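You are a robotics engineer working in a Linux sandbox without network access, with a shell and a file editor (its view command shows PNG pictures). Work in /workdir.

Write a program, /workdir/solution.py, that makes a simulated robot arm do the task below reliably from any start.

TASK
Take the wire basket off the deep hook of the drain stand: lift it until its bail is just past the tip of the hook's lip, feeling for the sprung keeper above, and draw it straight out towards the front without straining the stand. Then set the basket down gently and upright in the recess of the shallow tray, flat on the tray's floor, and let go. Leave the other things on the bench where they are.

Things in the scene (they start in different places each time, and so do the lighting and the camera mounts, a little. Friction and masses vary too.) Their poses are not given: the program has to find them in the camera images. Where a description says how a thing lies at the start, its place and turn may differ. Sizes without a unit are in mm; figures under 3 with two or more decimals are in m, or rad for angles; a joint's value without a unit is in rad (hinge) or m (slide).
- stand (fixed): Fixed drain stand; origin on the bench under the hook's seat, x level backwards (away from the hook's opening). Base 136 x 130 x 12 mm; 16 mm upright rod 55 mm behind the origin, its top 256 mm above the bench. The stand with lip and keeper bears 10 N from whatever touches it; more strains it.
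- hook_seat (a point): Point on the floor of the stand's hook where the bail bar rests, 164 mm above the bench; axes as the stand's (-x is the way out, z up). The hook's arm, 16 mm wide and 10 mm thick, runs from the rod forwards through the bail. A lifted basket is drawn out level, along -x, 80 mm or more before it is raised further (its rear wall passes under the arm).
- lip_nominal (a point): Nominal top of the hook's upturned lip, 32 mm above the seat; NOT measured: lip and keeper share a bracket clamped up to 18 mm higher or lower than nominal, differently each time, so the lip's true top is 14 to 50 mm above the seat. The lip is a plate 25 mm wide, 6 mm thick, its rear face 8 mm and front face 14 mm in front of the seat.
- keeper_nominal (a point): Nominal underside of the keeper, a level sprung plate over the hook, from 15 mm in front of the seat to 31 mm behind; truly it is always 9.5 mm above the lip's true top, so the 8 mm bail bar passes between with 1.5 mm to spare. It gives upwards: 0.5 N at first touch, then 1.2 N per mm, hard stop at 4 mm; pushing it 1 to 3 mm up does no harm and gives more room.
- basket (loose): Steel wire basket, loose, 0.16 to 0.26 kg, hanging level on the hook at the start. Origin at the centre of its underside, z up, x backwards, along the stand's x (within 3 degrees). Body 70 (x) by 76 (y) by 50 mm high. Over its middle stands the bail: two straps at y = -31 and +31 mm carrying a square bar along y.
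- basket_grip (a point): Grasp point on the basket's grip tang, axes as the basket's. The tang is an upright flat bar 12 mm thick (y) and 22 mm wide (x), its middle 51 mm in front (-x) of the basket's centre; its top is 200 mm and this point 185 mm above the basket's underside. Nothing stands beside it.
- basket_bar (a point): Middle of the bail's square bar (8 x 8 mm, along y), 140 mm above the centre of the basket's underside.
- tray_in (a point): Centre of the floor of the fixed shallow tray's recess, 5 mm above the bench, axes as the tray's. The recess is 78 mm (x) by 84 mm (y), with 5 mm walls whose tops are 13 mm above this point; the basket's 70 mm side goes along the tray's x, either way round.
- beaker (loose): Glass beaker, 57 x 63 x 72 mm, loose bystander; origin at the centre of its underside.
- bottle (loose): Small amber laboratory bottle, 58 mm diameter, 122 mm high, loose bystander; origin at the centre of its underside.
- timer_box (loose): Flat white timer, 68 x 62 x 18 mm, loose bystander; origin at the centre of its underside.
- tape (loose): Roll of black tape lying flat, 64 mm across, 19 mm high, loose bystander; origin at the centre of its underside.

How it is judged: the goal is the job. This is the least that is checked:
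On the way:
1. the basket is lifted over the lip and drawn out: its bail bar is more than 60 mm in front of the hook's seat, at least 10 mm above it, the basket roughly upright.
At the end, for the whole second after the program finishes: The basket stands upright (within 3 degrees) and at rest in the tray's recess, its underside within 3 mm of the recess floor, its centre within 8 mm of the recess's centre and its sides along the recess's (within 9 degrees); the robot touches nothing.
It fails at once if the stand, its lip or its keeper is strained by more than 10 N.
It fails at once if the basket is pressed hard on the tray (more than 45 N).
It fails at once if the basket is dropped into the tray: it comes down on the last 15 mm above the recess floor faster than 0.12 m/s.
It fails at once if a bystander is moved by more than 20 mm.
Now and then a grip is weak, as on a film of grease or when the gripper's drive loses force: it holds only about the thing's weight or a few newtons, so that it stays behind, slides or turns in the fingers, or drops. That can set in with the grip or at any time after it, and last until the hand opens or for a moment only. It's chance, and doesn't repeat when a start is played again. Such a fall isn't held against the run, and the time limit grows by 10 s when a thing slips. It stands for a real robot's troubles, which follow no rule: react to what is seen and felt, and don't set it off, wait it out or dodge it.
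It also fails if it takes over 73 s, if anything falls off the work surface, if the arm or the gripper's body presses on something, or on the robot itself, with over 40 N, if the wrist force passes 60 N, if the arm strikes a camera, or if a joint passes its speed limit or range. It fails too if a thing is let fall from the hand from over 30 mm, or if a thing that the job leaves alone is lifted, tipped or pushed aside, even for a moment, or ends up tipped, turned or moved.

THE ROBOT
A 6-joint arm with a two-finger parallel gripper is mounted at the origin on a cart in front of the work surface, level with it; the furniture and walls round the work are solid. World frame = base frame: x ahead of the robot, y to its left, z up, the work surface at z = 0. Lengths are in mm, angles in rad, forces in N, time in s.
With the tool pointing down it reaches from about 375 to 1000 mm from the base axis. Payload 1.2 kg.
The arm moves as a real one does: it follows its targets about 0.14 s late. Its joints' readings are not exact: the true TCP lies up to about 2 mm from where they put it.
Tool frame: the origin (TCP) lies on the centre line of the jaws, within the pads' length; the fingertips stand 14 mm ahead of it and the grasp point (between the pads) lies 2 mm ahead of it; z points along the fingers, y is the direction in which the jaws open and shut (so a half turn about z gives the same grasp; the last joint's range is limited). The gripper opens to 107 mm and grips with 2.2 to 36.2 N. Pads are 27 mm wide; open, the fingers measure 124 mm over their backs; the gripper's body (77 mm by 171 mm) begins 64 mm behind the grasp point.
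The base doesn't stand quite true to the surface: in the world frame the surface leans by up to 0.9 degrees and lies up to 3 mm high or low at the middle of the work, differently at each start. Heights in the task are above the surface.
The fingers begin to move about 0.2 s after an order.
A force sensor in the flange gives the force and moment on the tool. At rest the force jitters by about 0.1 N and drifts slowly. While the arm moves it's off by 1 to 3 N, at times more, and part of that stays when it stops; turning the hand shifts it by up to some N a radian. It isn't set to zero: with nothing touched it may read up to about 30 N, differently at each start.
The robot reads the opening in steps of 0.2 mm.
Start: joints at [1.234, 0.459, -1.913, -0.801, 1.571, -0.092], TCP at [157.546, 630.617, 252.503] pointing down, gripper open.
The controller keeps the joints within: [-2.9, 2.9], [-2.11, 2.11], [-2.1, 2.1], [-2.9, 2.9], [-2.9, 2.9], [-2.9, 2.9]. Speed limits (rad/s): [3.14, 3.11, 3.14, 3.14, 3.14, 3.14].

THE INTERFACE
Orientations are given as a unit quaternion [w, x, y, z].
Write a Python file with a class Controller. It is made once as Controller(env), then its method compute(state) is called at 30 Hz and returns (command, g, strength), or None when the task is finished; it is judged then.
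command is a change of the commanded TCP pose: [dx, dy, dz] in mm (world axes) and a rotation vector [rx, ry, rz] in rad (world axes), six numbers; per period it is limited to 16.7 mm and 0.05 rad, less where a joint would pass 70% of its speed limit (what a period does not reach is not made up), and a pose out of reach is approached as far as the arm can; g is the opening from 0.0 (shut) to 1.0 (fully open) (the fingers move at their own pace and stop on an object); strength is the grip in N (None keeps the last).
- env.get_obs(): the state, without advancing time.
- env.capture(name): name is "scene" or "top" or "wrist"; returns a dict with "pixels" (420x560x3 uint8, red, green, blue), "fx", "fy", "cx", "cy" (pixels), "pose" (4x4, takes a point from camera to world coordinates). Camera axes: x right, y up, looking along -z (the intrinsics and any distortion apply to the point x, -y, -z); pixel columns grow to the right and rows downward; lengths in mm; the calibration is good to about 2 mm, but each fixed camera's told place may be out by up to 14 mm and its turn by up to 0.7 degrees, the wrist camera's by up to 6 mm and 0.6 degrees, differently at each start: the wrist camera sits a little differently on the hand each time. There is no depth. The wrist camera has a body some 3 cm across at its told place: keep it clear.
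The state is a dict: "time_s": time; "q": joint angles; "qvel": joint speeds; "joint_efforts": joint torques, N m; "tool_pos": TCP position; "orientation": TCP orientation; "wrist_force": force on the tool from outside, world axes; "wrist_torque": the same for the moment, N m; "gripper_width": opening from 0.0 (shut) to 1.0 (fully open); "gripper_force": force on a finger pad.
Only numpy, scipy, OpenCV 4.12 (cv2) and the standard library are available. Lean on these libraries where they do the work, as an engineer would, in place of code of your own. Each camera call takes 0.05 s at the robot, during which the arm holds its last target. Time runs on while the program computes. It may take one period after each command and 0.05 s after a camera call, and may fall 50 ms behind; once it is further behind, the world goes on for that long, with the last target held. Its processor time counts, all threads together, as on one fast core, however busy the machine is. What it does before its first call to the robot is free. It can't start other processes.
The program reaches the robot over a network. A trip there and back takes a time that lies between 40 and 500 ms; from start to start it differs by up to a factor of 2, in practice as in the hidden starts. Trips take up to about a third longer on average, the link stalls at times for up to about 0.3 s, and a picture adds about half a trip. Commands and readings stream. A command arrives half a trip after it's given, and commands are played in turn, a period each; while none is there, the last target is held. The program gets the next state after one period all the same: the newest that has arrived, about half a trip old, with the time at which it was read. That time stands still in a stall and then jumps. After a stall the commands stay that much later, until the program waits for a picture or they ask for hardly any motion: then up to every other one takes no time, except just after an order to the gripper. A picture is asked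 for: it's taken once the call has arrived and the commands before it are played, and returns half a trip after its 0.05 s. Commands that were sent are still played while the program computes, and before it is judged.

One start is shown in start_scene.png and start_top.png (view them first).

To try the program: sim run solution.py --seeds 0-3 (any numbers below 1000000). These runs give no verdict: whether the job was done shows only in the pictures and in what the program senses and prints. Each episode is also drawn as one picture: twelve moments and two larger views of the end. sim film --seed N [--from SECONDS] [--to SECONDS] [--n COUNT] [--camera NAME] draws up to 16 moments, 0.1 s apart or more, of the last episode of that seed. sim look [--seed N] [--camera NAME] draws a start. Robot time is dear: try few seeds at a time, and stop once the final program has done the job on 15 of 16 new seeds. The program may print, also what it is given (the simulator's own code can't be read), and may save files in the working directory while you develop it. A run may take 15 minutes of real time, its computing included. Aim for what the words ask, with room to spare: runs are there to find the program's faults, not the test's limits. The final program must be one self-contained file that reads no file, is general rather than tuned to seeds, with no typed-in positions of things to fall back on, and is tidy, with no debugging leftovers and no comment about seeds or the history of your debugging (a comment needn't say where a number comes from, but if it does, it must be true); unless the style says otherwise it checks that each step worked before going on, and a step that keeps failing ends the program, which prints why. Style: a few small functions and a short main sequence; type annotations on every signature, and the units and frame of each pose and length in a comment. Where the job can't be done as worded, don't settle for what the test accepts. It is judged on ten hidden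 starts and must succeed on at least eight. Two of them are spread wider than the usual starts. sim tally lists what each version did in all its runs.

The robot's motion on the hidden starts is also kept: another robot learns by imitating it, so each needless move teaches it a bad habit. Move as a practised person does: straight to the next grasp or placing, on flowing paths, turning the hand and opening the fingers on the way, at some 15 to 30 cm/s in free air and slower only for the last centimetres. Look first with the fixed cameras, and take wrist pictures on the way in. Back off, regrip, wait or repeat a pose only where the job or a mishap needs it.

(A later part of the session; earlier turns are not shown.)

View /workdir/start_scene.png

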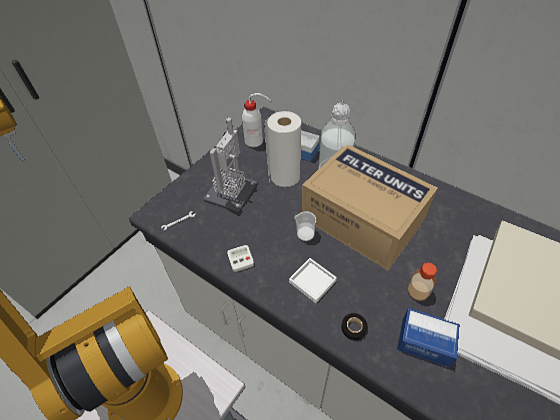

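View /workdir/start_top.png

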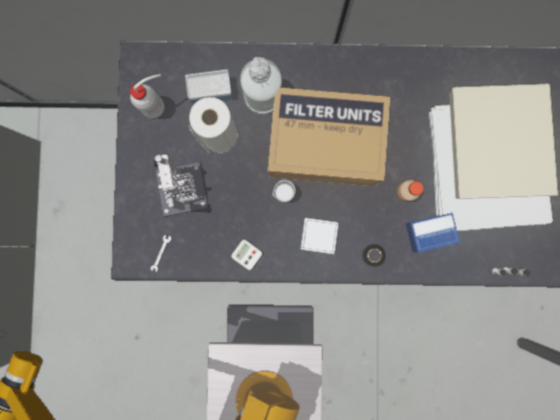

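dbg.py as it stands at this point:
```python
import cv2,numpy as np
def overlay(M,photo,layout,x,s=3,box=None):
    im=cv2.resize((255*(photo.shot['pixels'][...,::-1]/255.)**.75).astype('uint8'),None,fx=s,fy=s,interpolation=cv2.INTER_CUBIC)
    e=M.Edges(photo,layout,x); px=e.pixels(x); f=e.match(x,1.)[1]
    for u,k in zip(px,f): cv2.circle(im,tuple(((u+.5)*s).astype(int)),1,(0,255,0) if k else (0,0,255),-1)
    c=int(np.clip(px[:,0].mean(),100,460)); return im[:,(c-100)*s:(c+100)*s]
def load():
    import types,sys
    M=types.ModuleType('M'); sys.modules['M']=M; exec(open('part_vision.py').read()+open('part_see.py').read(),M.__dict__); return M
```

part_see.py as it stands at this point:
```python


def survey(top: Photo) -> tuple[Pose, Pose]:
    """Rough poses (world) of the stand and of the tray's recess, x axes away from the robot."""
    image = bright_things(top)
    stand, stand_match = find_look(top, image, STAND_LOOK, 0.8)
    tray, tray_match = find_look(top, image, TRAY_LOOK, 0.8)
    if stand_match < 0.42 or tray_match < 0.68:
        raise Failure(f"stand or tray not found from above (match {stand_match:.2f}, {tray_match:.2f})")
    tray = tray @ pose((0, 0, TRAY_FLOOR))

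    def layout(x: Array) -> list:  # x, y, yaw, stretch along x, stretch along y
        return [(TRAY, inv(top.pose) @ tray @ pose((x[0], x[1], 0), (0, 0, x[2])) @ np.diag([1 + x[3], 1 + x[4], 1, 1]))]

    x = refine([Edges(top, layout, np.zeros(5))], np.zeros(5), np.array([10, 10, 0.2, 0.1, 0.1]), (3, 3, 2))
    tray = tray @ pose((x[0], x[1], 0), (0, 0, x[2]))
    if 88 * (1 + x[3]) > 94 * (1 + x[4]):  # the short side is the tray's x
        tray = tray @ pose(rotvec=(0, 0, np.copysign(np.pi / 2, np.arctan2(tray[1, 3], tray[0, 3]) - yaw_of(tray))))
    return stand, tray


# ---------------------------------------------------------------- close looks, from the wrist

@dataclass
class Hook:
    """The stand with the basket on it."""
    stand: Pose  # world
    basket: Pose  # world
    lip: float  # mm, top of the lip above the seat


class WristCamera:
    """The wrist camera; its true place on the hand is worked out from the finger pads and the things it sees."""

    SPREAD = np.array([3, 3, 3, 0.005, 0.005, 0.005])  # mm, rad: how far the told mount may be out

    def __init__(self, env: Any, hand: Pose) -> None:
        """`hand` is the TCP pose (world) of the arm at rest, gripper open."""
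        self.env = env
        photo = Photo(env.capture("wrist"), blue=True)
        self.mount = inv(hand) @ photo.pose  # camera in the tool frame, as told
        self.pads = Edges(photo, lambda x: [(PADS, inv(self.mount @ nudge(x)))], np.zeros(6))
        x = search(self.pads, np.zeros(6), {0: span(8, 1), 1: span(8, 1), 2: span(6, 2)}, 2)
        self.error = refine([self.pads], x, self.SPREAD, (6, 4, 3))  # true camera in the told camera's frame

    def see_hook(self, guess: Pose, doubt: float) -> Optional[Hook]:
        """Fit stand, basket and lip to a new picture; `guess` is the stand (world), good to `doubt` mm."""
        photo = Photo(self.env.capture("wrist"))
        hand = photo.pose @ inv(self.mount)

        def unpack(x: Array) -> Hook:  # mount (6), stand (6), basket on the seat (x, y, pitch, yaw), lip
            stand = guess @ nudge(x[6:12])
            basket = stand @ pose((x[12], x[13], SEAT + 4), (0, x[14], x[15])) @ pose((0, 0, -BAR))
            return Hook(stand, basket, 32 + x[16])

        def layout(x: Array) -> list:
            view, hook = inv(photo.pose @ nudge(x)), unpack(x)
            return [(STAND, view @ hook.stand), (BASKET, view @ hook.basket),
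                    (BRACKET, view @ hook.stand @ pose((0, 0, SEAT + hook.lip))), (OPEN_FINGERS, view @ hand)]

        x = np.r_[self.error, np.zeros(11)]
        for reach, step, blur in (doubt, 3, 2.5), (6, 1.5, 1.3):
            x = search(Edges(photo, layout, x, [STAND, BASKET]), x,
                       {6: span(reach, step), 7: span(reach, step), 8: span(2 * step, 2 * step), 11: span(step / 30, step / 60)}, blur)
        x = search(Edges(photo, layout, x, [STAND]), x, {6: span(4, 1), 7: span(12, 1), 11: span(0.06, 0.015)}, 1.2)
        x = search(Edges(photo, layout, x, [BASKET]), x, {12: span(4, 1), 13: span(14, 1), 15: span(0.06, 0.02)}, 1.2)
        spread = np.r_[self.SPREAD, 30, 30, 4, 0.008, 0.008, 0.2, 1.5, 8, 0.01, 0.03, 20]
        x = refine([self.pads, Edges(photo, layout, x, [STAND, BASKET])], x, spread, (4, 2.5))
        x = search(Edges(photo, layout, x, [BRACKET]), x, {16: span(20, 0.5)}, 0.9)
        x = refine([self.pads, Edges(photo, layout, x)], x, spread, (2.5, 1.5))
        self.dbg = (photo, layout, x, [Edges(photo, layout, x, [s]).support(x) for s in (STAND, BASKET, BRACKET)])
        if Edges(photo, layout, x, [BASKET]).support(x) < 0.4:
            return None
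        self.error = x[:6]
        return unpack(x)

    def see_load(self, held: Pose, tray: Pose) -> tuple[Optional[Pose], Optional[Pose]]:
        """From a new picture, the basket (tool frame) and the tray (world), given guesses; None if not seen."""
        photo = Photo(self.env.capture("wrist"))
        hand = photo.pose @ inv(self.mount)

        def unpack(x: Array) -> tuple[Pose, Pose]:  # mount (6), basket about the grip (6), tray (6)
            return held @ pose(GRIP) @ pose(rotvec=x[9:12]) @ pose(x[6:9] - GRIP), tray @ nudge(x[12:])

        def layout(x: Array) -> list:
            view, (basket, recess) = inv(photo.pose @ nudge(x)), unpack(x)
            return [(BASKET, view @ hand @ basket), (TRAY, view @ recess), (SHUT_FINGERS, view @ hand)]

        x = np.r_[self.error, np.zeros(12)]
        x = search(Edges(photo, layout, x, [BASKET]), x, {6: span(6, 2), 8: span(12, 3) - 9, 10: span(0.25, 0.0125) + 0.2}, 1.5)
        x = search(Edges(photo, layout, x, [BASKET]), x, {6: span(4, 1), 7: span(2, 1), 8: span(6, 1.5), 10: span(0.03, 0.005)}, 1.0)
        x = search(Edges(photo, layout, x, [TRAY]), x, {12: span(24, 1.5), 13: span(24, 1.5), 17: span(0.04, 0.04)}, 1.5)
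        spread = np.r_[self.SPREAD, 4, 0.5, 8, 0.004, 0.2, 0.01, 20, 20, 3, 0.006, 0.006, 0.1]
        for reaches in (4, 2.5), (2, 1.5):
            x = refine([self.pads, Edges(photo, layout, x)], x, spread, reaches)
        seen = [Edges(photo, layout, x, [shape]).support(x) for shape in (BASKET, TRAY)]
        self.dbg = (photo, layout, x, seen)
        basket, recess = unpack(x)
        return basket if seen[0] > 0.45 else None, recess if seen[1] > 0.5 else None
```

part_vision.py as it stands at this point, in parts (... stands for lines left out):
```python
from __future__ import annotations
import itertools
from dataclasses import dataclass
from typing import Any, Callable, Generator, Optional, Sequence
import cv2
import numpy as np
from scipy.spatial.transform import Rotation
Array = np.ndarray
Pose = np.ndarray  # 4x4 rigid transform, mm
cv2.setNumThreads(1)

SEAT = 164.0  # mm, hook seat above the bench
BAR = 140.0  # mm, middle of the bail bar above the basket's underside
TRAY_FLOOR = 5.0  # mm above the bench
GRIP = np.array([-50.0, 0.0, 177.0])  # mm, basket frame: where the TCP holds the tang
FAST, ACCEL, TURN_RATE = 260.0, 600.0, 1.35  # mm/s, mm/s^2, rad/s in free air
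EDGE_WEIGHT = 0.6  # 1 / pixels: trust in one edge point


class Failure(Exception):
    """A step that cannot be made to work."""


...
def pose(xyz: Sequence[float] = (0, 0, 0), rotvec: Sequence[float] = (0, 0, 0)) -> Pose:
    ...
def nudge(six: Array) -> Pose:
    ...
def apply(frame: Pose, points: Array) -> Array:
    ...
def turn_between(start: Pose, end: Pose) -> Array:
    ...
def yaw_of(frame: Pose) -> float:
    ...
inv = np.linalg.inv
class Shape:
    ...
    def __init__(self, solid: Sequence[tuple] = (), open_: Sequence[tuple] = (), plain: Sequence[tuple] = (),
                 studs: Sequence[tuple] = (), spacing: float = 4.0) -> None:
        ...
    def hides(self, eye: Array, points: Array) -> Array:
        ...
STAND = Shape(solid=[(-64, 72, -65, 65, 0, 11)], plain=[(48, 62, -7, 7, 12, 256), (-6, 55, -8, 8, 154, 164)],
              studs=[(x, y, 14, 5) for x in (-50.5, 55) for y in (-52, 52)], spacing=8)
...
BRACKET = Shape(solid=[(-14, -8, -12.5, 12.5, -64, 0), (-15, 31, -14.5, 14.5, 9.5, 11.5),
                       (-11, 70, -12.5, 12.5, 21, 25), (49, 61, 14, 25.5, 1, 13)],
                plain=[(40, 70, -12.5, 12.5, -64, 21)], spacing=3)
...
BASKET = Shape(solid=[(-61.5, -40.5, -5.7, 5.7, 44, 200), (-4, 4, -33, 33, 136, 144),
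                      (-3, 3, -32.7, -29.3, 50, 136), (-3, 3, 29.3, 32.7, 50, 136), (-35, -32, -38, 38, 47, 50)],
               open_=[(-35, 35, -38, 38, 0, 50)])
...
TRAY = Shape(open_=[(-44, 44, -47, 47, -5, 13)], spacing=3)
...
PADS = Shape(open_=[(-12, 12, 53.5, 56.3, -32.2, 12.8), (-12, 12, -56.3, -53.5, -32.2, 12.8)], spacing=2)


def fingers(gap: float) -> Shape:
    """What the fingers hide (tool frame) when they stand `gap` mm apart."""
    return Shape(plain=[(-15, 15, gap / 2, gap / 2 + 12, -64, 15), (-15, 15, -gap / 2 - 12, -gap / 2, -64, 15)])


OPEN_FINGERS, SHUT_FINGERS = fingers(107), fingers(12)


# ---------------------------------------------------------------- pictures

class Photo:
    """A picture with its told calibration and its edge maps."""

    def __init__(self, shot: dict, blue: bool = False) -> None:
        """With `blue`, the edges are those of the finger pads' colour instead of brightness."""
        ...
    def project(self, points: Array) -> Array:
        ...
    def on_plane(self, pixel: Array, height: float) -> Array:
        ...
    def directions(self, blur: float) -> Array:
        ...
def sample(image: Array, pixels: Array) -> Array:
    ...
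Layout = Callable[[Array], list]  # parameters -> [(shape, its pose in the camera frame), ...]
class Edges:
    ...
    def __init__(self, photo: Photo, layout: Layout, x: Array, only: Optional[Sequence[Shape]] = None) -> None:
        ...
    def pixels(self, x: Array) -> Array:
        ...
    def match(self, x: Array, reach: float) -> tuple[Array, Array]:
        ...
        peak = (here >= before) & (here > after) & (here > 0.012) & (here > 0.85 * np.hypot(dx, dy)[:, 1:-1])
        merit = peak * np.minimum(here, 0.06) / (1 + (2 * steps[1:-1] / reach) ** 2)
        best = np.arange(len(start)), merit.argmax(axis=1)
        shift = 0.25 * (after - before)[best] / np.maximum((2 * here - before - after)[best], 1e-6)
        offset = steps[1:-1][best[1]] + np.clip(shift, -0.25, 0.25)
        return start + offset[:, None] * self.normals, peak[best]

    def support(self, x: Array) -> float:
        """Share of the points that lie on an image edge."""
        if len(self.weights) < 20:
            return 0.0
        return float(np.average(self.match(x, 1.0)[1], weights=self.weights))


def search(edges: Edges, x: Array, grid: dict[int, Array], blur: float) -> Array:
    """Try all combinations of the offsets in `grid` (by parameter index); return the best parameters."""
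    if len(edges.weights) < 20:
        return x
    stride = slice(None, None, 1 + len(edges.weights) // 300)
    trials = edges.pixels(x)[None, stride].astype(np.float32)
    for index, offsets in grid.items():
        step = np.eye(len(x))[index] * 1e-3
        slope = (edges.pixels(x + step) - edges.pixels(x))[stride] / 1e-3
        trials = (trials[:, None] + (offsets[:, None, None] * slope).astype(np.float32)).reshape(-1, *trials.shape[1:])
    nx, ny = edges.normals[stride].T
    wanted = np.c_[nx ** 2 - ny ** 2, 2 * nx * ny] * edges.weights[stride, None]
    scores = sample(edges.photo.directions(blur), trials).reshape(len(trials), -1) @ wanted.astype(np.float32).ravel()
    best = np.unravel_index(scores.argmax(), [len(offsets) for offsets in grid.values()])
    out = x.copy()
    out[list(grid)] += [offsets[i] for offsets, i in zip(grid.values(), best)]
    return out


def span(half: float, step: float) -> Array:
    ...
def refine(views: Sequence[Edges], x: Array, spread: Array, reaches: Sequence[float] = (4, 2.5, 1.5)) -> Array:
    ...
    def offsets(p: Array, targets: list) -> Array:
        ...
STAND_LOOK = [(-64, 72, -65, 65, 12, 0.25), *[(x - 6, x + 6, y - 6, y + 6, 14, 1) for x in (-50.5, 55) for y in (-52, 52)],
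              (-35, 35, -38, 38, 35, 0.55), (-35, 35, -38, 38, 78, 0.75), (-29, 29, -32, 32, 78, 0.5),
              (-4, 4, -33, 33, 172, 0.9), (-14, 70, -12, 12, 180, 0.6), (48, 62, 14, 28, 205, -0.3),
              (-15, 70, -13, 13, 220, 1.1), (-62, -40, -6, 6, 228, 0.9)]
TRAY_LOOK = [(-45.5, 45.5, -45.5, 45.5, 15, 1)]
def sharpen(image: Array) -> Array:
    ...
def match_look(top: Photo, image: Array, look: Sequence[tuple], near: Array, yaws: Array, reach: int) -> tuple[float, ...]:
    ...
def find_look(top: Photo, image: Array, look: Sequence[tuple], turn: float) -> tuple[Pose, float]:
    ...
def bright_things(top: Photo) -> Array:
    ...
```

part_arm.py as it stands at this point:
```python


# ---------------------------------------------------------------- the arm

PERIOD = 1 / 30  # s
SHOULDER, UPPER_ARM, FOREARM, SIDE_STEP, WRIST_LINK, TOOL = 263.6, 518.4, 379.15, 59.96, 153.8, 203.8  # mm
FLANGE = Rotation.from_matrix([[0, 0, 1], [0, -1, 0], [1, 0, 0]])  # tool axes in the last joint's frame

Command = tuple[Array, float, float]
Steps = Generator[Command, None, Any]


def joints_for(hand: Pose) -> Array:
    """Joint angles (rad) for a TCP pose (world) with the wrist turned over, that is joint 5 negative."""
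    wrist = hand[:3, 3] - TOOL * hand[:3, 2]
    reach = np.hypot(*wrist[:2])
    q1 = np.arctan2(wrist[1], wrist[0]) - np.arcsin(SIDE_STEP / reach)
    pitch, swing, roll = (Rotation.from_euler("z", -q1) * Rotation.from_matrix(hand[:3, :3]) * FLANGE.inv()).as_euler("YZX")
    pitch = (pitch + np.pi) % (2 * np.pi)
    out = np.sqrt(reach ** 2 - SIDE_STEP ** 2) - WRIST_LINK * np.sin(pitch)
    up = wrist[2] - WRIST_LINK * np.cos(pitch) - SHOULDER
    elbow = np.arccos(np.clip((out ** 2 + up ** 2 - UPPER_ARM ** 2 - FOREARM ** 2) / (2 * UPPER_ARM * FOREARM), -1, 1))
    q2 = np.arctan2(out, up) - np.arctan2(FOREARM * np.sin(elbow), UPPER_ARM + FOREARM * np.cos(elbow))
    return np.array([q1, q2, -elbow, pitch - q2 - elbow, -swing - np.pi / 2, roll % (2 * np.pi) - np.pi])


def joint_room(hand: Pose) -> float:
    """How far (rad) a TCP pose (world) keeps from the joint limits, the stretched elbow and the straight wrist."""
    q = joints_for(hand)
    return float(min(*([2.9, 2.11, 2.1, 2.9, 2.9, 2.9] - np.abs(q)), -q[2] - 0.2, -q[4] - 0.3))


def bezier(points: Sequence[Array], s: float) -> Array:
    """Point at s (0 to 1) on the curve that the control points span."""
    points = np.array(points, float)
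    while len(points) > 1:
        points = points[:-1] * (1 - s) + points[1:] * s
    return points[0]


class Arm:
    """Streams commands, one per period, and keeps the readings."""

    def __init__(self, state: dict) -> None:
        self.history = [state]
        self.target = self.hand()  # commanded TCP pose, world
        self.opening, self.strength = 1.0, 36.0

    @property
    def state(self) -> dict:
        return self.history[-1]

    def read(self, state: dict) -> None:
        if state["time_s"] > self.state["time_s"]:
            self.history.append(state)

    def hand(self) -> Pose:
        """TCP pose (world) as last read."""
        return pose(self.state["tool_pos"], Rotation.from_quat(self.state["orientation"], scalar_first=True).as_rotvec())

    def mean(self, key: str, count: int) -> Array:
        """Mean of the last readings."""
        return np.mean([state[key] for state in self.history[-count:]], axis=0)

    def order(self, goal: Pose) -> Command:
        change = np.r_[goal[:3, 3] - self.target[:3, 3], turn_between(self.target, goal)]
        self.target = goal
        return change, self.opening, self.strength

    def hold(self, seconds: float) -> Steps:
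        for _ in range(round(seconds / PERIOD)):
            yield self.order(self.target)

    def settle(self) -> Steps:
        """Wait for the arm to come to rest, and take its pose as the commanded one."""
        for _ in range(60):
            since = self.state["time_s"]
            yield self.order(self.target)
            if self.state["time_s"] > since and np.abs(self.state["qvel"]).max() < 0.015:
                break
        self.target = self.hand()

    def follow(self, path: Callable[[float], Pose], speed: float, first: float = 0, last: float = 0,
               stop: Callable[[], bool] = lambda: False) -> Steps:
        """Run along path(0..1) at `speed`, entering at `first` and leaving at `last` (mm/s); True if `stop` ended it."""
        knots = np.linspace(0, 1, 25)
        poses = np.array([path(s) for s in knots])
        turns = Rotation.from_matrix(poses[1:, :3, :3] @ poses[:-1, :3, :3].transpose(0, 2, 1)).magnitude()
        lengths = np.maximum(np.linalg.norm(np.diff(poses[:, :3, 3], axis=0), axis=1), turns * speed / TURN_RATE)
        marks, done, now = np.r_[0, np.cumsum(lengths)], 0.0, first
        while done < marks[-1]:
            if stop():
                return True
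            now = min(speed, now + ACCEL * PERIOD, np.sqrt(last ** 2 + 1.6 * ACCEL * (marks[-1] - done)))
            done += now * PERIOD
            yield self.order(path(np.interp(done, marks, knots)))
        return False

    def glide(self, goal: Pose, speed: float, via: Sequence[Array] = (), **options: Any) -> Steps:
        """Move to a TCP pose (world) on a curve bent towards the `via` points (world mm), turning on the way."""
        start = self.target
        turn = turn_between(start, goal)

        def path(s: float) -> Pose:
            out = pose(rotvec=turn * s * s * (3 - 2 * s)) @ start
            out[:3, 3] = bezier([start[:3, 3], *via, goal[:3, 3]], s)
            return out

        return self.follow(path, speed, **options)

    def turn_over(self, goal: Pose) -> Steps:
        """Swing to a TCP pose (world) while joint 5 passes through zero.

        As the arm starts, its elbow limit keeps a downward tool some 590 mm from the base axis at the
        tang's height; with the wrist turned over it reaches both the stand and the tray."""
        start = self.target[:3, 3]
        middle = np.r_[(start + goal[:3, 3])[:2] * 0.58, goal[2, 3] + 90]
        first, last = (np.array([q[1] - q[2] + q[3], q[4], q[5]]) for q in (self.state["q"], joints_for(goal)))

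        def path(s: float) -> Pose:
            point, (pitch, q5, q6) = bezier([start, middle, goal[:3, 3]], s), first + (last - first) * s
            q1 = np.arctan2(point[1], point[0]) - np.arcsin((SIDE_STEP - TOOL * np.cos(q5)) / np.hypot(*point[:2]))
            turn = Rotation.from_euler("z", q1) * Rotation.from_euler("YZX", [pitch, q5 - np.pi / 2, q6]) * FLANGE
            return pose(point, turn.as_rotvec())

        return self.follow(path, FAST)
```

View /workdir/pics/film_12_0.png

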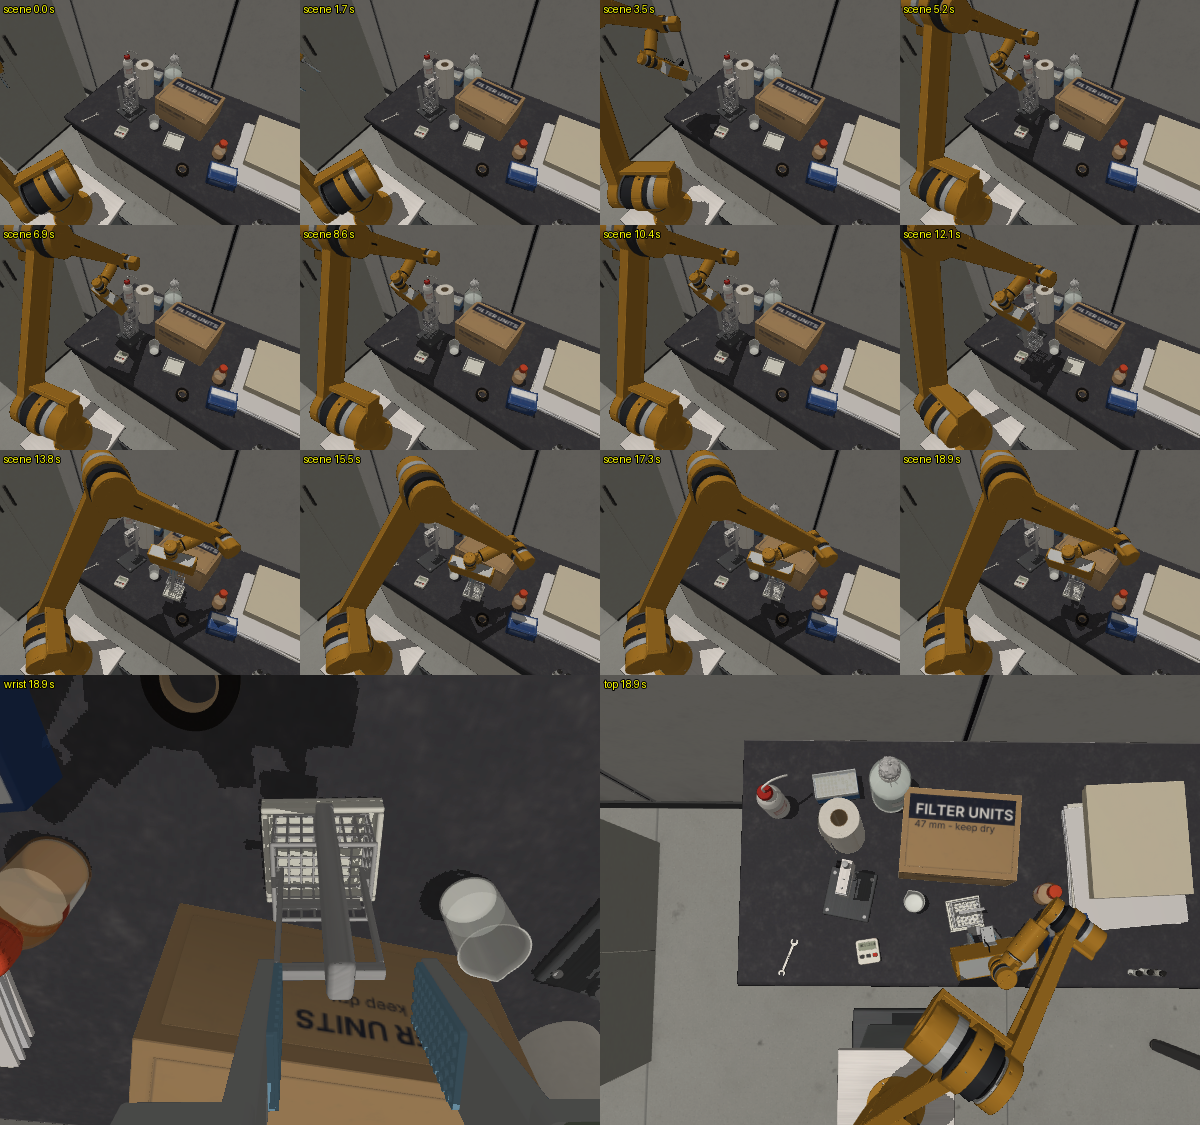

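```bash
cd /workdir; python3 - <<'E'
s=open('part_see.py').read()
s=s[:s.index("# ---------------------------------------------------------------- close looks")]
s+='''# ---------------------------------------------------------------- close looks, from the wrist

@dataclass
class Hook:
    """The stand with the basket on it."""
    stand: Pose  # world
    basket: Pose  # world
    lip: Optional[float]  # mm, top of the lip above the seat; None if it could not be made out


def support(photo: Photo, layout: Layout, x: Array, shape: Shape) -> float:
    """Share of a shape's visible edge points that lie on edges in the photo."""
    edges = Edges(photo, layout, x, [shape])
    return float(np.average(edges.match(x, 1.0)[1], weights=edges.weights)) if len(edges.weights) > 30 else 0.0


class WristCamera:
    """The wrist camera; its true place on the hand is worked out from the finger pads and the things it sees.

    Each fit's first six parameters are the true camera's offset (mm, rad) in the told camera's frame."""

    SPREAD = np.array([3, 3, 3, 0.005, 0.005, 0.005])

    def __init__(self, env: Any, hand: Pose) -> None:
        """`hand` is the TCP pose (world) of the arm at rest, gripper open."""
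        self.env = env
        photo = Photo(env.capture("wrist"), blue=True)
        self.mount = inv(hand) @ photo.pose  # camera in the tool frame, as told
        self.pads = Edges(photo, lambda x: [(PADS, inv(self.mount @ nudge(x)))], np.zeros(6))
        x = search(self.pads, np.zeros(6), {0: span(8, 1), 1: span(8, 1), 2: span(6, 2)}, 2)
        self.error = refine([self.pads], x, self.SPREAD, (6, 4, 3))

    def shoot(self, gap: float) -> tuple[Photo, Pose, Callable[[Array, list], list]]:
        """A new photo, the TCP pose (world) it was taken at, and a function that puts world things into its view."""
        photo = Photo(self.env.capture("wrist"))
        hand = photo.pose @ inv(self.mount)
        own = [(fingers(gap), hand)]

        def in_view(x: Array, things: list) -> list:
            view = inv(photo.pose @ nudge(x))
            return [(shape, view @ frame) for shape, frame in things + own]

        return photo, hand, in_view

    def see_hook(self, guess: Pose, gap: float) -> Optional[Hook]:
        """Stand, basket and lip, from a guess of the stand's pose (world); None if no basket hangs there."""
        photo, _, in_view = self.shoot(gap)

        def unpack(x: Array) -> Hook:  # camera (6), stand (6), basket on the seat (x, y, pitch, yaw), lip
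            stand = guess @ nudge(x[6:12])
            return Hook(stand, stand @ pose((x[12], x[13], SEAT + 4), (0, x[14], x[15])) @ pose((0, 0, -BAR)), 32 + x[16])

        def layout(x: Array) -> list:
            hook = unpack(x)
            return in_view(x, [(STAND, hook.stand), (BASKET, hook.basket),
                               (BRACKET, hook.stand @ pose((0, 0, SEAT + hook.lip)))])

        x = np.r_[self.error, np.zeros(11)]
        for shapes, grid, blur in (
                ([STAND, BASKET], {6: span(33, 3), 7: span(33, 3), 8: span(5, 5), 11: span(0.1, 0.05)}, 2.5),
                ([STAND, BASKET], {6: span(6, 1.5), 7: span(6, 1.5), 8: span(3, 3), 11: span(0.05, 0.025)}, 1.3),
                ([STAND], {6: span(4, 1), 7: span(12, 1), 11: span(0.06, 0.015)}, 1.2),
                ([BASKET], {12: span(6, 1), 13: span(16, 1), 15: span(0.08, 0.02)}, 1.2)):
            x = search(Edges(photo, layout, x, shapes), x, grid, blur)
        spread = np.r_[self.SPREAD, 30, 30, 4, 0.008, 0.008, 0.2, 2, 8, 0.01, 0.03, 20]
        x = refine([self.pads, Edges(photo, layout, x, [STAND, BASKET])], x, spread, (4, 2.5))
        x = search(Edges(photo, layout, x, [BRACKET]), x, {16: span(20, 0.5)}, 0.9)
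        x = refine([self.pads, Edges(photo, layout, x)], x, spread, (2.5, 1.5))
        if support(photo, layout, x, BASKET) < SEEN:
            return None
        self.error, hook = x[:6], unpack(x)
        return hook if support(photo, layout, x, BRACKET) > SEEN else Hook(hook.stand, hook.basket, None)

    def see_load(self, grasp: Pose, tray: Pose) -> tuple[Optional[Pose], Optional[Pose]]:
        """The held basket (tool frame) and the tray (world), each None if not seen.

        `grasp` is the TCP pose in the basket's frame when it was gripped, `tray` a guess (world)."""
        photo, hand, in_view = self.shoot(TANG)

        def unpack(x: Array) -> tuple[Pose, Pose]:  # camera (6), basket's slip about the grip (6), tray (6)
            return inv(grasp) @ pose(GRIP, x[9:12]) @ pose(x[6:9] - GRIP), tray @ nudge(x[12:])

        def layout(x: Array) -> list:
            held, recess = unpack(x)
            return in_view(x, [(BASKET, hand @ held), (TRAY, recess)])

        x = np.r_[self.error, np.zeros(12)]
        spread = np.r_[self.SPREAD, 4, 0.5, 10, 0.004, 0.2, 0.01, 20, 20, 3, 0.006, 0.006, 0.1]
        fits = []
        for pitch in 0.0, 0.15, 0.3, 0.45:  # a weak grip lets the basket swing in under the fingers
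            x[10] = pitch
            grid = {6: span(9, 3), 8: span(18, 3) - 12, 10: span(0.08, 0.01)}
            rough = search(Edges(photo, layout, x, [BASKET]), x, grid, 1.5)
            fit = refine([self.pads, Edges(photo, layout, rough, [BASKET])], rough, spread)
            fits.append((support(photo, layout, fit, BASKET), fit))
            if fits[-1][0] > SURE:
                break
        x = max(fits, key=lambda fit: fit[0])[1]
        x = search(Edges(photo, layout, x, [TRAY]), x, {12: span(24, 1.5), 13: span(24, 1.5), 17: span(0.04, 0.04)}, 1.5)
        x = refine([self.pads, Edges(photo, layout, x)], x, spread)
        held, recess = unpack(x)
        return (held if support(photo, layout, x, BASKET) > SEEN else None,
                recess if support(photo, layout, x, TRAY) > SEEN else None)

    def see_standing(self, guesses: Sequence[Pose], doubt: float, gap: float) -> Optional[Pose]:
        """Pose (world) of the loose basket, within `doubt` mm of one of the guesses (world); None if not seen."""
        photo, _, in_view = self.shoot(gap)
        spread = np.r_[self.SPREAD, 40, 40, 4, 0.03, 0.03, 0.2]
        fits = []
        for guess in guesses:
            def layout(x: Array) -> list:
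                return in_view(x, [(BASKET, guess @ nudge(x[6:]))])

            x = np.r_[self.error, np.zeros(6)]
            for reach, blur in (doubt, 2.5), (5, 1.2):
                grid = {6: span(reach, blur * 1.2), 7: span(reach, blur * 1.2), 11: span(0.04 * blur, 0.02 * blur)}
                x = search(Edges(photo, layout, x), x, grid, blur)
            x = refine([self.pads, Edges(photo, layout, x)], x, spread)
            fits.append((support(photo, layout, x, BASKET), guess @ nudge(x[6:])))
        score, basket = max(fits, key=lambda fit: fit[0])
        return basket if score > SEEN else None
'''
open('part_see.py','w').write(s)
s=open('part_vision.py').read()
i=s.index("    def support(self"); j=s.index("def search(")
s=s[:i].rstrip()+"\n\n\n"+s[j:]
s=s.replace("OPEN_FINGERS, SHUT_FINGERS = fingers(107), fingers(12)\n\n\n","")
s=s.replace("EDGE_WEIGHT =","TANG, FULL_GAP, CLEAR_GAP = 12.0, 107.0, 42.0  # mm between the pads: on the tang, fully open, clear of the tang\nSEEN, SURE = 0.48, 0.62  # share of a shape's edges found in a picture\nEDGE_WEIGHT =",1)
open('part_vision.py','w').write(s)
s=open('part_arm.py').read()
s=s.replace("self.opening, self.strength = 1.0, 36.0","self.gap, self.strength = FULL_GAP, FIRM  # commanded: mm, N").replace("return change, self.opening,","return change, self.gap / FULL_GAP,")
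s=s.replace("PERIOD = 1 / 30  # s\n","PERIOD = 1 / 30  # s\nFIRM, YIELDING = 36.0, 9.0  # N of grip: for carrying, and for letting the tang turn rather than strain anything\n")
s=s.replace('''    def mean(self, key: str, count: int) -> Array:
        """Mean of the last readings."""
        return np.mean([state[key] for state in self.history[-count:]], axis=0)
''','''    def width(self) -> float:
        """Gap between the pads (mm) as last read."""
        return self.state["gripper_width"] * FULL_GAP

    def mean(self, key: str, count: int) -> Array:
        """Mean of the last readings."""
        return np.mean([state[key] for state in self.history[-count:]], axis=0)

    def moment(self, count: int = 2) -> float:
        """Wrist moment (N m) about the jaws' axis, far quieter than the force while the arm moves."""
        return float(self.mean("wrist_torque", count) @ self.hand()[:3, 1])
''')
s=s.replace('''    def settle(self)''','''    def wait(self, done: Callable[[], bool], seconds: float) -> Steps:
        """Hold still until `done`; False if that takes longer than `seconds`."""
        for _ in range(round(seconds / PERIOD)):
            yield self.order(self.target)
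            if done():
                return True
        return False

    def settle(self)''')
i=s.index("        for _ in range(60):"); j=s.index("        self.target = self.hand()\n\n    def follow")
s=s[:i]+'''        since = self.state["time_s"]
        yield from self.wait(lambda: self.state["time_s"] > since and np.abs(self.state["qvel"]).max() < 0.015, 2)
'''+s[j:]
s=s.replace('''    def turn_over(''','''    def creep(self, goal: Pose, speed: float, lead: float, stop: Callable[[], bool]) -> Steps:
        """Feel straight towards a TCP pose (world), the command at most `lead` mm ahead of the last reading.

        True if `stop` ended it."""
        way = goal[:3, 3] - self.target[:3, 3]
        left = np.linalg.norm(way)
        way = way / max(left, 1e-9)
        for _ in range(round((4 * left / speed + 2) / PERIOD)):
            ahead = (self.target[:3, 3] - self.state["tool_pos"]) @ way
            if stop():
                return True
            if left <= 0 and ahead < lead / 2:
                break
            step = float(np.clip(lead - ahead, 0, min(speed * PERIOD, left)))
            left -= step
            yield self.order(pose(way * step) @ self.target)
        return stop()

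    def turn_over(''')
s=s.replace('''            point, (pitch, q5, q6) = bezier([start, middle, goal[:3, 3]], s), first + (last - first) * s
''','''            point, (pitch, q5, q6) = bezier([start, middle, goal[:3, 3]], s), first + (last - first) * s
            pitch -= 0.6 * q5 * np.exp(-(q5 / 0.55) ** 2) * (last - first)[0] / (last - first)[1]  # calm at the crossing
''')
open('part_arm.py','w').write(s)
E
cat > part_job.py <<'E'


# ---------------------------------------------------------------- the job

TRIES = 4
HANG = SEAT + 4 - BAR  # mm, the hanging basket's underside above the bench
DRAW = 85.0  # mm the basket is drawn out level
HOVER = 85.0  # mm, the basket's underside above the tray's floor when carried; clears the beaker
LOOK = pose((-55, 25, 85))  # where the hand stops to look, relative to the grasp (basket axes, mm)
LIGHTEST = 1.55  # N, least weight of the basket


def grasp_with(lean: float) -> Pose:
    """TCP pose in the basket's frame, the fingers leaning `lean` rad towards the basket, the camera in front."""
    return pose(GRIP, (0, np.pi - lean, 0))


def choose_grasp(baskets: Sequence[Pose]) -> Pose:
    """The grasp (basket frame) with which the arm takes the basket through all these poses (world)."""
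    rooms = {lean: min(joint_room(basket @ grasp_with(lean)) for basket in baskets)
             for lean in (0.35, 0.28, 0.42, 0.2, 0.5, 0.12, 0.05, 0.6)}
    lean = max(rooms, key=lambda lean: min(rooms[lean], 0.08))
    if rooms[lean] < 0:
        raise Failure("the basket or the tray is out of reach")
    return grasp_with(lean)


class Job:
    """The steps of the task, as generators of commands."""

    def __init__(self, env: Any) -> None:
        self.arm = Arm(env.get_obs())
        self.camera = WristCamera(env, self.arm.hand())
        self.stand, self.tray = survey(Photo(env.capture("top")))  # world; made better by each close look
        hanging = self.stand @ pose((0, 0, HANG))
        self.grasp = choose_grasp([hanging @ LOOK, hanging @ pose((20, 0, 0)), hanging @ pose((-DRAW - 25, 0, 15)),
                                   self.tray @ pose((-10, 0, 0)), self.tray @ pose((0, 0, HOVER))])
        self.empty = 0.0  # N m, the wrist moment with nothing held

    def load(self, count: int = 2) -> float:
        """Downward force (N) at the basket's centre line, from the wrist moment."""
        lever = (-GRIP[0] + 170 * self.grasp[0, 2]) / 1000  # m, level distance from the sensor
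        return (self.arm.moment(count) - self.empty) / lever

    def holding(self) -> bool:
        return abs(self.arm.width() - TANG) < 4

    def grip(self, basket: Pose) -> Steps:
        """Come in along the fingers and shut them on the tang of the basket (world); True if they hold it."""
        arm, goal = self.arm, basket @ self.grasp
        yield from arm.settle()
        self.empty = arm.moment(2)
        arm.gap = CLEAR_GAP
        yield from arm.glide(goal, 170, [apply(goal, (0, 0, -55))])
        arm.gap, arm.strength = 0.0, FIRM
        yield from arm.wait(lambda: arm.width() < TANG + 1 and arm.state["gripper_force"] > FIRM / 2, 1.5)
        return self.holding()

    def let_go(self, away: Pose) -> Steps:
        """Open the fingers and leave along them to a TCP pose (world)."""
        arm = self.arm
        arm.gap = CLEAR_GAP
        if not (yield from arm.wait(lambda: arm.width() > TANG + 12, 3)):
            raise Failure("the gripper does not open")
        yield from arm.glide(away, 170, [apply(arm.target, (0, 0, -50))])

    def lift_to_keeper(self, hook: Hook, at: Callable[[float, float], Pose], beyond: float) -> Steps:
        """Lift until the keeper is felt, at most `beyond` mm past where it was seen; the lift (mm) or None."""
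        arm, loads = self.arm, []

        def height() -> float:
            return float((arm.state["tool_pos"] - at(0, 0)[:3, 3]) @ hook.stand[:3, 2])

        def touched() -> bool:
            return len(loads) > 2 and self.load() > np.median(loads) + 0.7

        def stop() -> bool:
            if height() < 4:
                return False
            loads.append(self.load(1))
            return touched() or (len(loads) > 3 and self.load(4) < 0.6 * LIGHTEST)

        lowest, highest = (14.0, 50.0) if hook.lip is None else (hook.lip, hook.lip)
        if not (yield from arm.glide(at(2, lowest - 3), 70, last=5, stop=stop)):
            yield from arm.creep(at(2, highest + beyond), 4.5, 2.4, stop)
        return height() + 1.5 if touched() and height() > lowest - 4 else None

    def draw_out(self, at: Callable[[float, float], Pose], lift: float) -> Steps:
        """Draw the bar, which presses lightly on the keeper, out over the lip; False if it sinks or snags."""
        arm, way = self.arm, self.stand[:3, 0]
        pressed, pull = self.load(), arm.mean("wrist_force", 6) @ way

        def trouble() -> bool:
            return self.load(3) < pressed - 0.6 or arm.mean("wrist_force", 3) @ way > pull + 3.5

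        yield arm.order(at(2, lift))
        if (yield from arm.glide(at(-7, lift), 14, last=14, stop=trouble)):
            return False
        yield from arm.glide(at(-DRAW, lift), 130, first=14, last=130)
        return True

    def unhook(self, hook: Hook, beyond: float) -> Steps:
        """Take the gripped basket off the hook; if it slips, leave it hanging there and return False."""
        arm, start = self.arm, self.arm.target

        def at(x: float, z: float) -> Pose:  # the grasp moved by x and z (mm) along the stand's axes
            return pose(hook.stand[:3, :3] @ [x, 0, z]) @ start

        lift = yield from self.lift_to_keeper(hook, at, beyond)
        if lift is not None and (yield from self.draw_out(at, lift)):
            return True
        print("The basket slipped at the hook.")
        held = self.camera.see_load(self.grasp, self.tray)[0] if self.holding() else None
        if held is not None:
            x, _, z = apply(inv(hook.stand) @ arm.target @ held, (0, 0, BAR)) - [0, 0, SEAT + 4]
            arm.strength = FIRM if x < -8 else YIELDING
            if x < -8:  # the bar is on the lip or past it
                yield from arm.glide(pose(hook.stand[:3, 0] * -15) @ arm.target, 15, last=15)
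                yield from arm.glide(pose(hook.stand[:3, 0] * (15 - DRAW - x)) @ arm.target, 130, first=15, last=130)
                return True
            yield from arm.glide(pose(hook.stand[:3, :3] @ [max(-x, 0), 0, -max(z - 1, 0)]) @ arm.target, 30)
            yield from arm.settle()
        return False

    def take_from_hook(self) -> Steps:
        """Fetch the basket from the stand, ending drawn out and under way; False if it does not hang there."""
        arm, first_guess = self.arm, self.stand
        for attempt in range(TRIES):
            hook = self.camera.see_hook(self.stand, arm.gap)
            if hook is None:
                yield from arm.glide(self.stand @ pose((0, -45, HANG)) @ LOOK @ self.grasp, 150)
                hook = self.camera.see_hook(self.stand, arm.gap)
            if hook is None:
                return False
            if self.stand is first_guess:  # the top camera is out by much the same at the tray
                self.tray = pose(hook.stand[:3, 3] - first_guess[:3, 3]) @ self.tray
            self.stand = hook.stand
            if (yield from self.grip(hook.basket)) and (yield from self.unhook(hook, 7 + 4 * attempt)):
                return True
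            yield from self.let_go(hook.basket @ LOOK @ self.grasp)
        raise Failure("the basket would not come off the hook")

    def take_from_bench(self, basket: Optional[Pose], near: Pose) -> Steps:
        """Pick up the loose basket, standing at `basket` if known, else somewhere round `near` (both world)."""
        arm = self.arm
        for _ in range(TRIES):
            if basket is None:
                basket = yield from self.find_basket(near)
            self.grasp = choose_grasp([basket, basket @ LOOK, self.tray, self.tray @ pose((0, 0, HOVER))])
            yield from arm.glide(basket @ LOOK @ self.grasp, FAST)
            basket = self.camera.see_standing([basket], 12, arm.gap)
            if basket is not None:
                if (yield from self.grip(basket)):
                    yield from arm.glide(pose((0, 0, HOVER - 15)) @ arm.target, 120, last=40)
                    if self.holding():
                        return
                yield from self.let_go(basket @ LOOK @ self.grasp)
                basket, near = None, basket
        raise Failure("the basket could not be picked up again")

    def find_basket(self, near: Pose) -> Steps:
        """Look from above for the basket standing round `near` (world); returns its pose (world)."""
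        arm = self.arm
        spot = pose((*near[:2, 3], self.tray[2, 3] - TRAY_FLOOR), (0, 0, yaw_of(near)))
        arm.gap = FULL_GAP
        yield from arm.glide(spot @ pose((-45, 0, 150)) @ self.grasp, FAST, [arm.target[:3, 3] + [0, 0, 60]])
        guesses = [spot @ pose((x, y, 0), (0, 0, yaw)) for x in (-60, 0) for y in (-60, 0, 60) for yaw in span(0.6, 0.3)]
        basket = self.camera.see_standing(guesses, 33, arm.gap)
        if basket is None:
            raise Failure("the basket is not to be seen standing on the bench")
        return basket

    def carry(self, from_hook: bool) -> Steps:
        """Bring the basket over the tray; False if it is lost on the way."""
        arm, goal = self.arm, self.tray @ pose((0, 0, HOVER)) @ self.grasp
        here, there = arm.target[:3, 3], goal[:3, 3]
        out = here - self.stand[:3, 0] * (25 if from_hook else 0)
        high = np.r_[out[:2], there[2] + 12]
        via = [out, high, high + 0.4 * (there - high)]
        yield from arm.glide(goal, FAST, via, first=130 if from_hook else 40, stop=lambda: not self.holding())
        return self.holding()

    def lower(self, held: Pose) -> Steps:
        """Set the basket (`held`, tool frame) on the tray's floor; False if it shifts or meets something early."""
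        arm = self.arm
        upright = self.tray @ inv(held)
        pitch = float(turn_between(upright, self.tray @ self.grasp) @ self.tray[:3, 1])
        hanging = pitch if pitch > 0.08 else 0.0  # a swung basket is put down on its rear edge and then tipped flat

        def at(z: float, tip: float) -> Pose:
            return self.tray @ pose((35 - 5 * tip, 0, z), (0, tip, 0)) @ pose((-35, 0, 0)) @ inv(held)

        yield from arm.wait(lambda: True, PERIOD)
        weight = self.load()

        def changed(by: float) -> Callable[[], bool]:
            return lambda: abs(self.load() - weight) > by or not self.holding()

        if ((yield from arm.glide(at(24, hanging), 150, [at(50, hanging)[:3, 3]], last=35, stop=changed(0.7)))
                or (yield from arm.glide(at(6, hanging), 35, first=35, last=6, stop=changed(0.7)))):
            return False
        felt = yield from arm.creep(at(-7, hanging), 5, 1.4, changed(0.7))
        z = float((arm.state["tool_pos"] - at(0, hanging)[:3, 3]) @ self.tray[:3, 2])
        if not felt or z > 7 or not self.holding():
            return False
        yield arm.order(at(z + 0.2, hanging))
        if hanging:
            arm.strength = YIELDING
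            yield from arm.follow(lambda s: at(z + 0.2, hanging * (1 - s)), 50)
            yield from arm.settle()
        return True

    def set_down(self) -> Steps:
        """From above the tray, put the basket into the recess; False if it is lost."""
        arm = self.arm
        for attempt in range(TRIES):
            held, tray = self.camera.see_load(self.grasp, self.tray)
            if held is not None and tray is not None:
                self.tray = tray
                if (yield from self.lower(held)):
                    return True
            if not self.holding():
                return False
            print("The basket did not go down as planned; looking again.")
            again = self.tray @ pose((0, 12 * (-1) ** attempt, HOVER)) @ self.grasp
            yield from arm.glide(again, 120, [arm.target[:3, 3] + [0, 0, 30]])
        raise Failure("the basket would not go into the recess")

    def seated(self, basket: Pose) -> bool:
        """Whether the basket (world) stands flat in the recess."""
        inside = inv(self.tray) @ basket
        return bool(np.abs(inside[:2, 3]).max() < 7 and inside[2, 3] < 6 and inside[2, 2] > np.cos(0.07))

    def run(self) -> Steps:
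        """The main sequence."""
        arm = self.arm
        yield from arm.turn_over(self.stand @ pose((0, 0, HANG)) @ LOOK @ self.grasp)
        if not (yield from self.take_from_hook()):
            raise Failure("no basket is to be seen on the hook")
        for attempt in range(TRIES):
            if (yield from self.carry(attempt == 0)) and (yield from self.set_down()):
                yield from self.let_go(self.tray @ pose((-30, 0, 60)) @ self.grasp)
                basket, near = self.camera.see_standing([self.tray], 9, arm.gap), self.tray
            else:
                print("The basket slipped out of the fingers.")
                basket, near = None, arm.hand() @ inv(self.grasp)
                basket = yield from self.find_basket(near)
            if basket is not None and self.seated(basket):
                return
            yield from self.take_from_bench(basket, near)
        raise Failure("the basket does not stay in the recess")


class Controller:
    """Plays the job's commands; a step that keeps failing ends it with the reason."""

    def __init__(self, env: Any) -> None:
        self.env = env
        self.job: Optional[Job] = None

    def compute(self, state: dict) -> Optional[Command]:
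        try:
            if self.job is None:
                self.job = Job(self.env)
                self.steps = self.job.run()
            self.job.arm.read(state)
            return next(self.steps)
        except StopIteration:
            print("Done: the basket stands in the tray.")
        except Failure as failure:
            print(f"Stopped: {failure}.")
        return None
E
cat > harness.py <<'E'

import pickle,os,time as _t
TEST={}
#TESTLINE
_Ctl=Controller; _support=support; _sup=[]
def support(photo,layout,x,shape):
    v=_support(photo,layout,x,shape); e=Edges(photo,layout,x)
    _sup.append((id(photo.shot['pixels']),{id(BASKET):'B',id(BRACKET):'K',id(TRAY):'T'}.get(id(shape),'?'),v,x.copy(),e.pixels(x),e.match(x,1.)[1])); return v
class Rec:
    def __init__(s,env): s.env=env; s.pics=[]
    def capture(s,n): c=s.env.capture(n); s.pics.append(c); return c
    def get_obs(s): return s.env.get_obs()
class Controller(_Ctl):
    def __init__(s,env): super().__init__(Rec(env)); s.log=[]; s.tag=None; s.t0=None; s.marks=[]
    def compute(s,st):
        try: c=super().compute(st)
        except Exception:
            import traceback; print(traceback.format_exc()); c=None
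        g=getattr(s,'steps',None); names=[]
        while g is not None and hasattr(g,'gi_code'): names.append(g.gi_code.co_name); g=g.gi_yieldfrom
        tag='/'.join(names[-2:])
        if tag!=s.tag: s.tag=tag; s.marks.append(f"{tag}@{st['time_s']:.1f}")
        if s.job: s.log.append((tag,st,s.job.arm.target,s.job.load()))
        if TEST and c is not None:
            if s.t0 is None and tag==TEST['tag']: s.t0=st['time_s']+TEST['after']
            if s.t0 is not None and st['time_s']>=s.t0 and not TEST.get('over'):
                if c[1]>0 or st['time_s']>s.t0+TEST['dur']: TEST['over']=1
                else: c=(c[0],TEST.get('g',c[1]),TEST['N'])
        if c is None:
            name=int(s.env.pics[1]['pixels'].sum()); np.set_printoptions(suppress=True,precision=1,linewidth=200)
            ids=[id(p['pixels']) for p in s.env.pics]; sup=[(ids.index(a[0]),*a[1:]) for a in _sup]
            j=s.job; print(name,'lean',round(float(np.arcsin(j.grasp[0,2])),2),'stand',j.stand[:3,3],'tray',j.tray[:3,3],'maxq3 %.2f maxq4 %.2f'%(max(-l[1]['q'][2] for l in s.log),max(l[1]['q'][3] for l in s.log)))
            best={}
            for a in sup:
                if a[2]>=best.get(a[:2],(0,0,-1))[2]: best[a[:2]]=a
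            for k,a in best.items():
                x=a[3][6:].copy()
                x[3:6]*=57.3
                if len(x)==12: x[9:]*=57.3
                if len(x)==11: x[8:10]*=57.3
                print('  pic',k,'%.2f'%a[2],x if k[1]=='B' else '')
            if len(s.marks)>20 or TEST: print(' '.join(s.marks))
            pickle.dump((s.env.pics,s.log,list(best.values())),open(f'data/r_{name}.pkl','wb'))
        return c
E
cat > build.sh <<'E'
cat part_vision.py part_see.py part_arm.py part_job.py > solution.py
cat solution.py harness.py > test.py
E
sh build.sh; sim run test.py --seeds 2-5
```

```text
seed 2: ran (16.08 s, 0.32 s of it while the program computed)
  peaks (forces smoothed over 0.04 s; joint_speed as a share of its limit): {'wrist_N': 6.22, 'joint_speed': 0.53}
  printed:
    Done: the basket stands in the tray.
    92886347 lean 0.35 stand [579.4 160.1   0. ] tray [509.9 -89.3   2.4] maxq3 1.91 maxq4 2.38
      pic (2, 'B') 0.75 [-9.7 -6.9  0.   0.5 -0.1  3.5  0.2  2.8 -0.  -2.3 -6.7]
      pic (2, 'K') 0.76 
      pic (3, 'B') 0.73 [-0.1 -0.2  0.2  0.1 -0.1  0.3  0.   0.   0.   0.   0.   0. ]
      pic (3, 'T') 0.95 
      pic (4, 'B') 0.70 [ 0.6  0.2 -0.2  0.4  0.1 -0.9]
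seed 3: ran (16.85 s, 0.32 s of it while the program computed)
  peaks (forces smoothed over 0.04 s; joint_speed as a share of its limit): {'wrist_N': 4.67, 'joint_speed': 0.52}
  printed:
    Done: the basket stands in the tray.
    92081511 lean 0.35 stand [566.3 125.8  -1.7] tray [ 502.4 -266.4    1.3] maxq3 2.07 maxq4 2.29
      pic (2, 'B') 0.73 [ 4.  13.4 -1.7 -0.  -0.7 -2.4 -1.8 -0.9 -0.2 -1.5  8.7]
      pic (2, 'K') 0.79 
      pic (3, 'B') 0.68 [-0.1 -0.1 -0.5 -0.  -0.4  0.   0.1  0.6 -2.  -0.  -0.   0.1]
      pic (3, 'T') 0.90 
      pic (4, 'B') 0.69 [ 0.4 -0.4 -1.1  0.1 -0.8 -0.2]
seed 4: ran (16.71 s, 0.32 s of it while the program computed)
  peaks (forces smoothed over 0.04 s; joint_speed as a share of its limit): {'wrist_N': 7.08, 'joint_speed': 0.53}
  printed:
    Done: the basket stands in the tray.
    93434501 lean 0.35 stand [578.6 144.7   1.5] tray [ 447.7 -211.4    7.6] maxq3 1.96 maxq4 2.30
      pic (2, 'B') 0.75 [11.2 -0.7  1.5 -0.3 -0.1 -2.5  0.9 -1.7  0.  -1.5 14.7]
      pic (2, 'K') 0.75 
      pic (3, 'B') 0.71 [-0.9 -0.1 -0.8 -0.1  0.   0.2  5.  -3.5  1.1 -0.   0.   1. ]
      pic (3, 'T') 0.87 
      pic (4, 'B') 0.78 [ 1.3 -0.8  0.7 -0.3 -0.3  0.2]
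seed 5: ran (15.47 s, 0.31 s of it while the program computed)
  peaks (forces smoothed over 0.04 s; joint_speed as a share of its limit): {'wrist_N': 5.46, 'joint_speed': 0.53}
  printed:
    Done: the basket stands in the tray.
    92430298 lean 0.35 stand [531.2 169.1   1.1] tray [498.8 -93.1   3.3] maxq3 1.97 maxq4 2.28
      pic (2, 'B') 0.65 [ -0.9   3.9   1.1   0.5  -0.2   4.5  -1.3  -1.3  -0.1  -1.9 -13.1]
      pic (2, 'K') 0.74 
      pic (3, 'B') 0.75 [-1.6 -0.1 -2.2  0.1 -1.  -0.1  0.   0.   0.   0.   0.   0. ]
      pic (3, 'T') 0.89 
      pic (4, 'B') 0.73 [ 0.2  0.2 -0.9  0.5 -0.2 -0.9]
seed 2 drawn, picture: /workdir/pics/film_16_2.png
seed 3 drawn, picture: /workdir/pics/film_16_3.png
seed 4 drawn, picture: /workdir/pics/film_16_4.png
seed 5 drawn, picture: /workdir/pics/film_16_5.png
4 run
```

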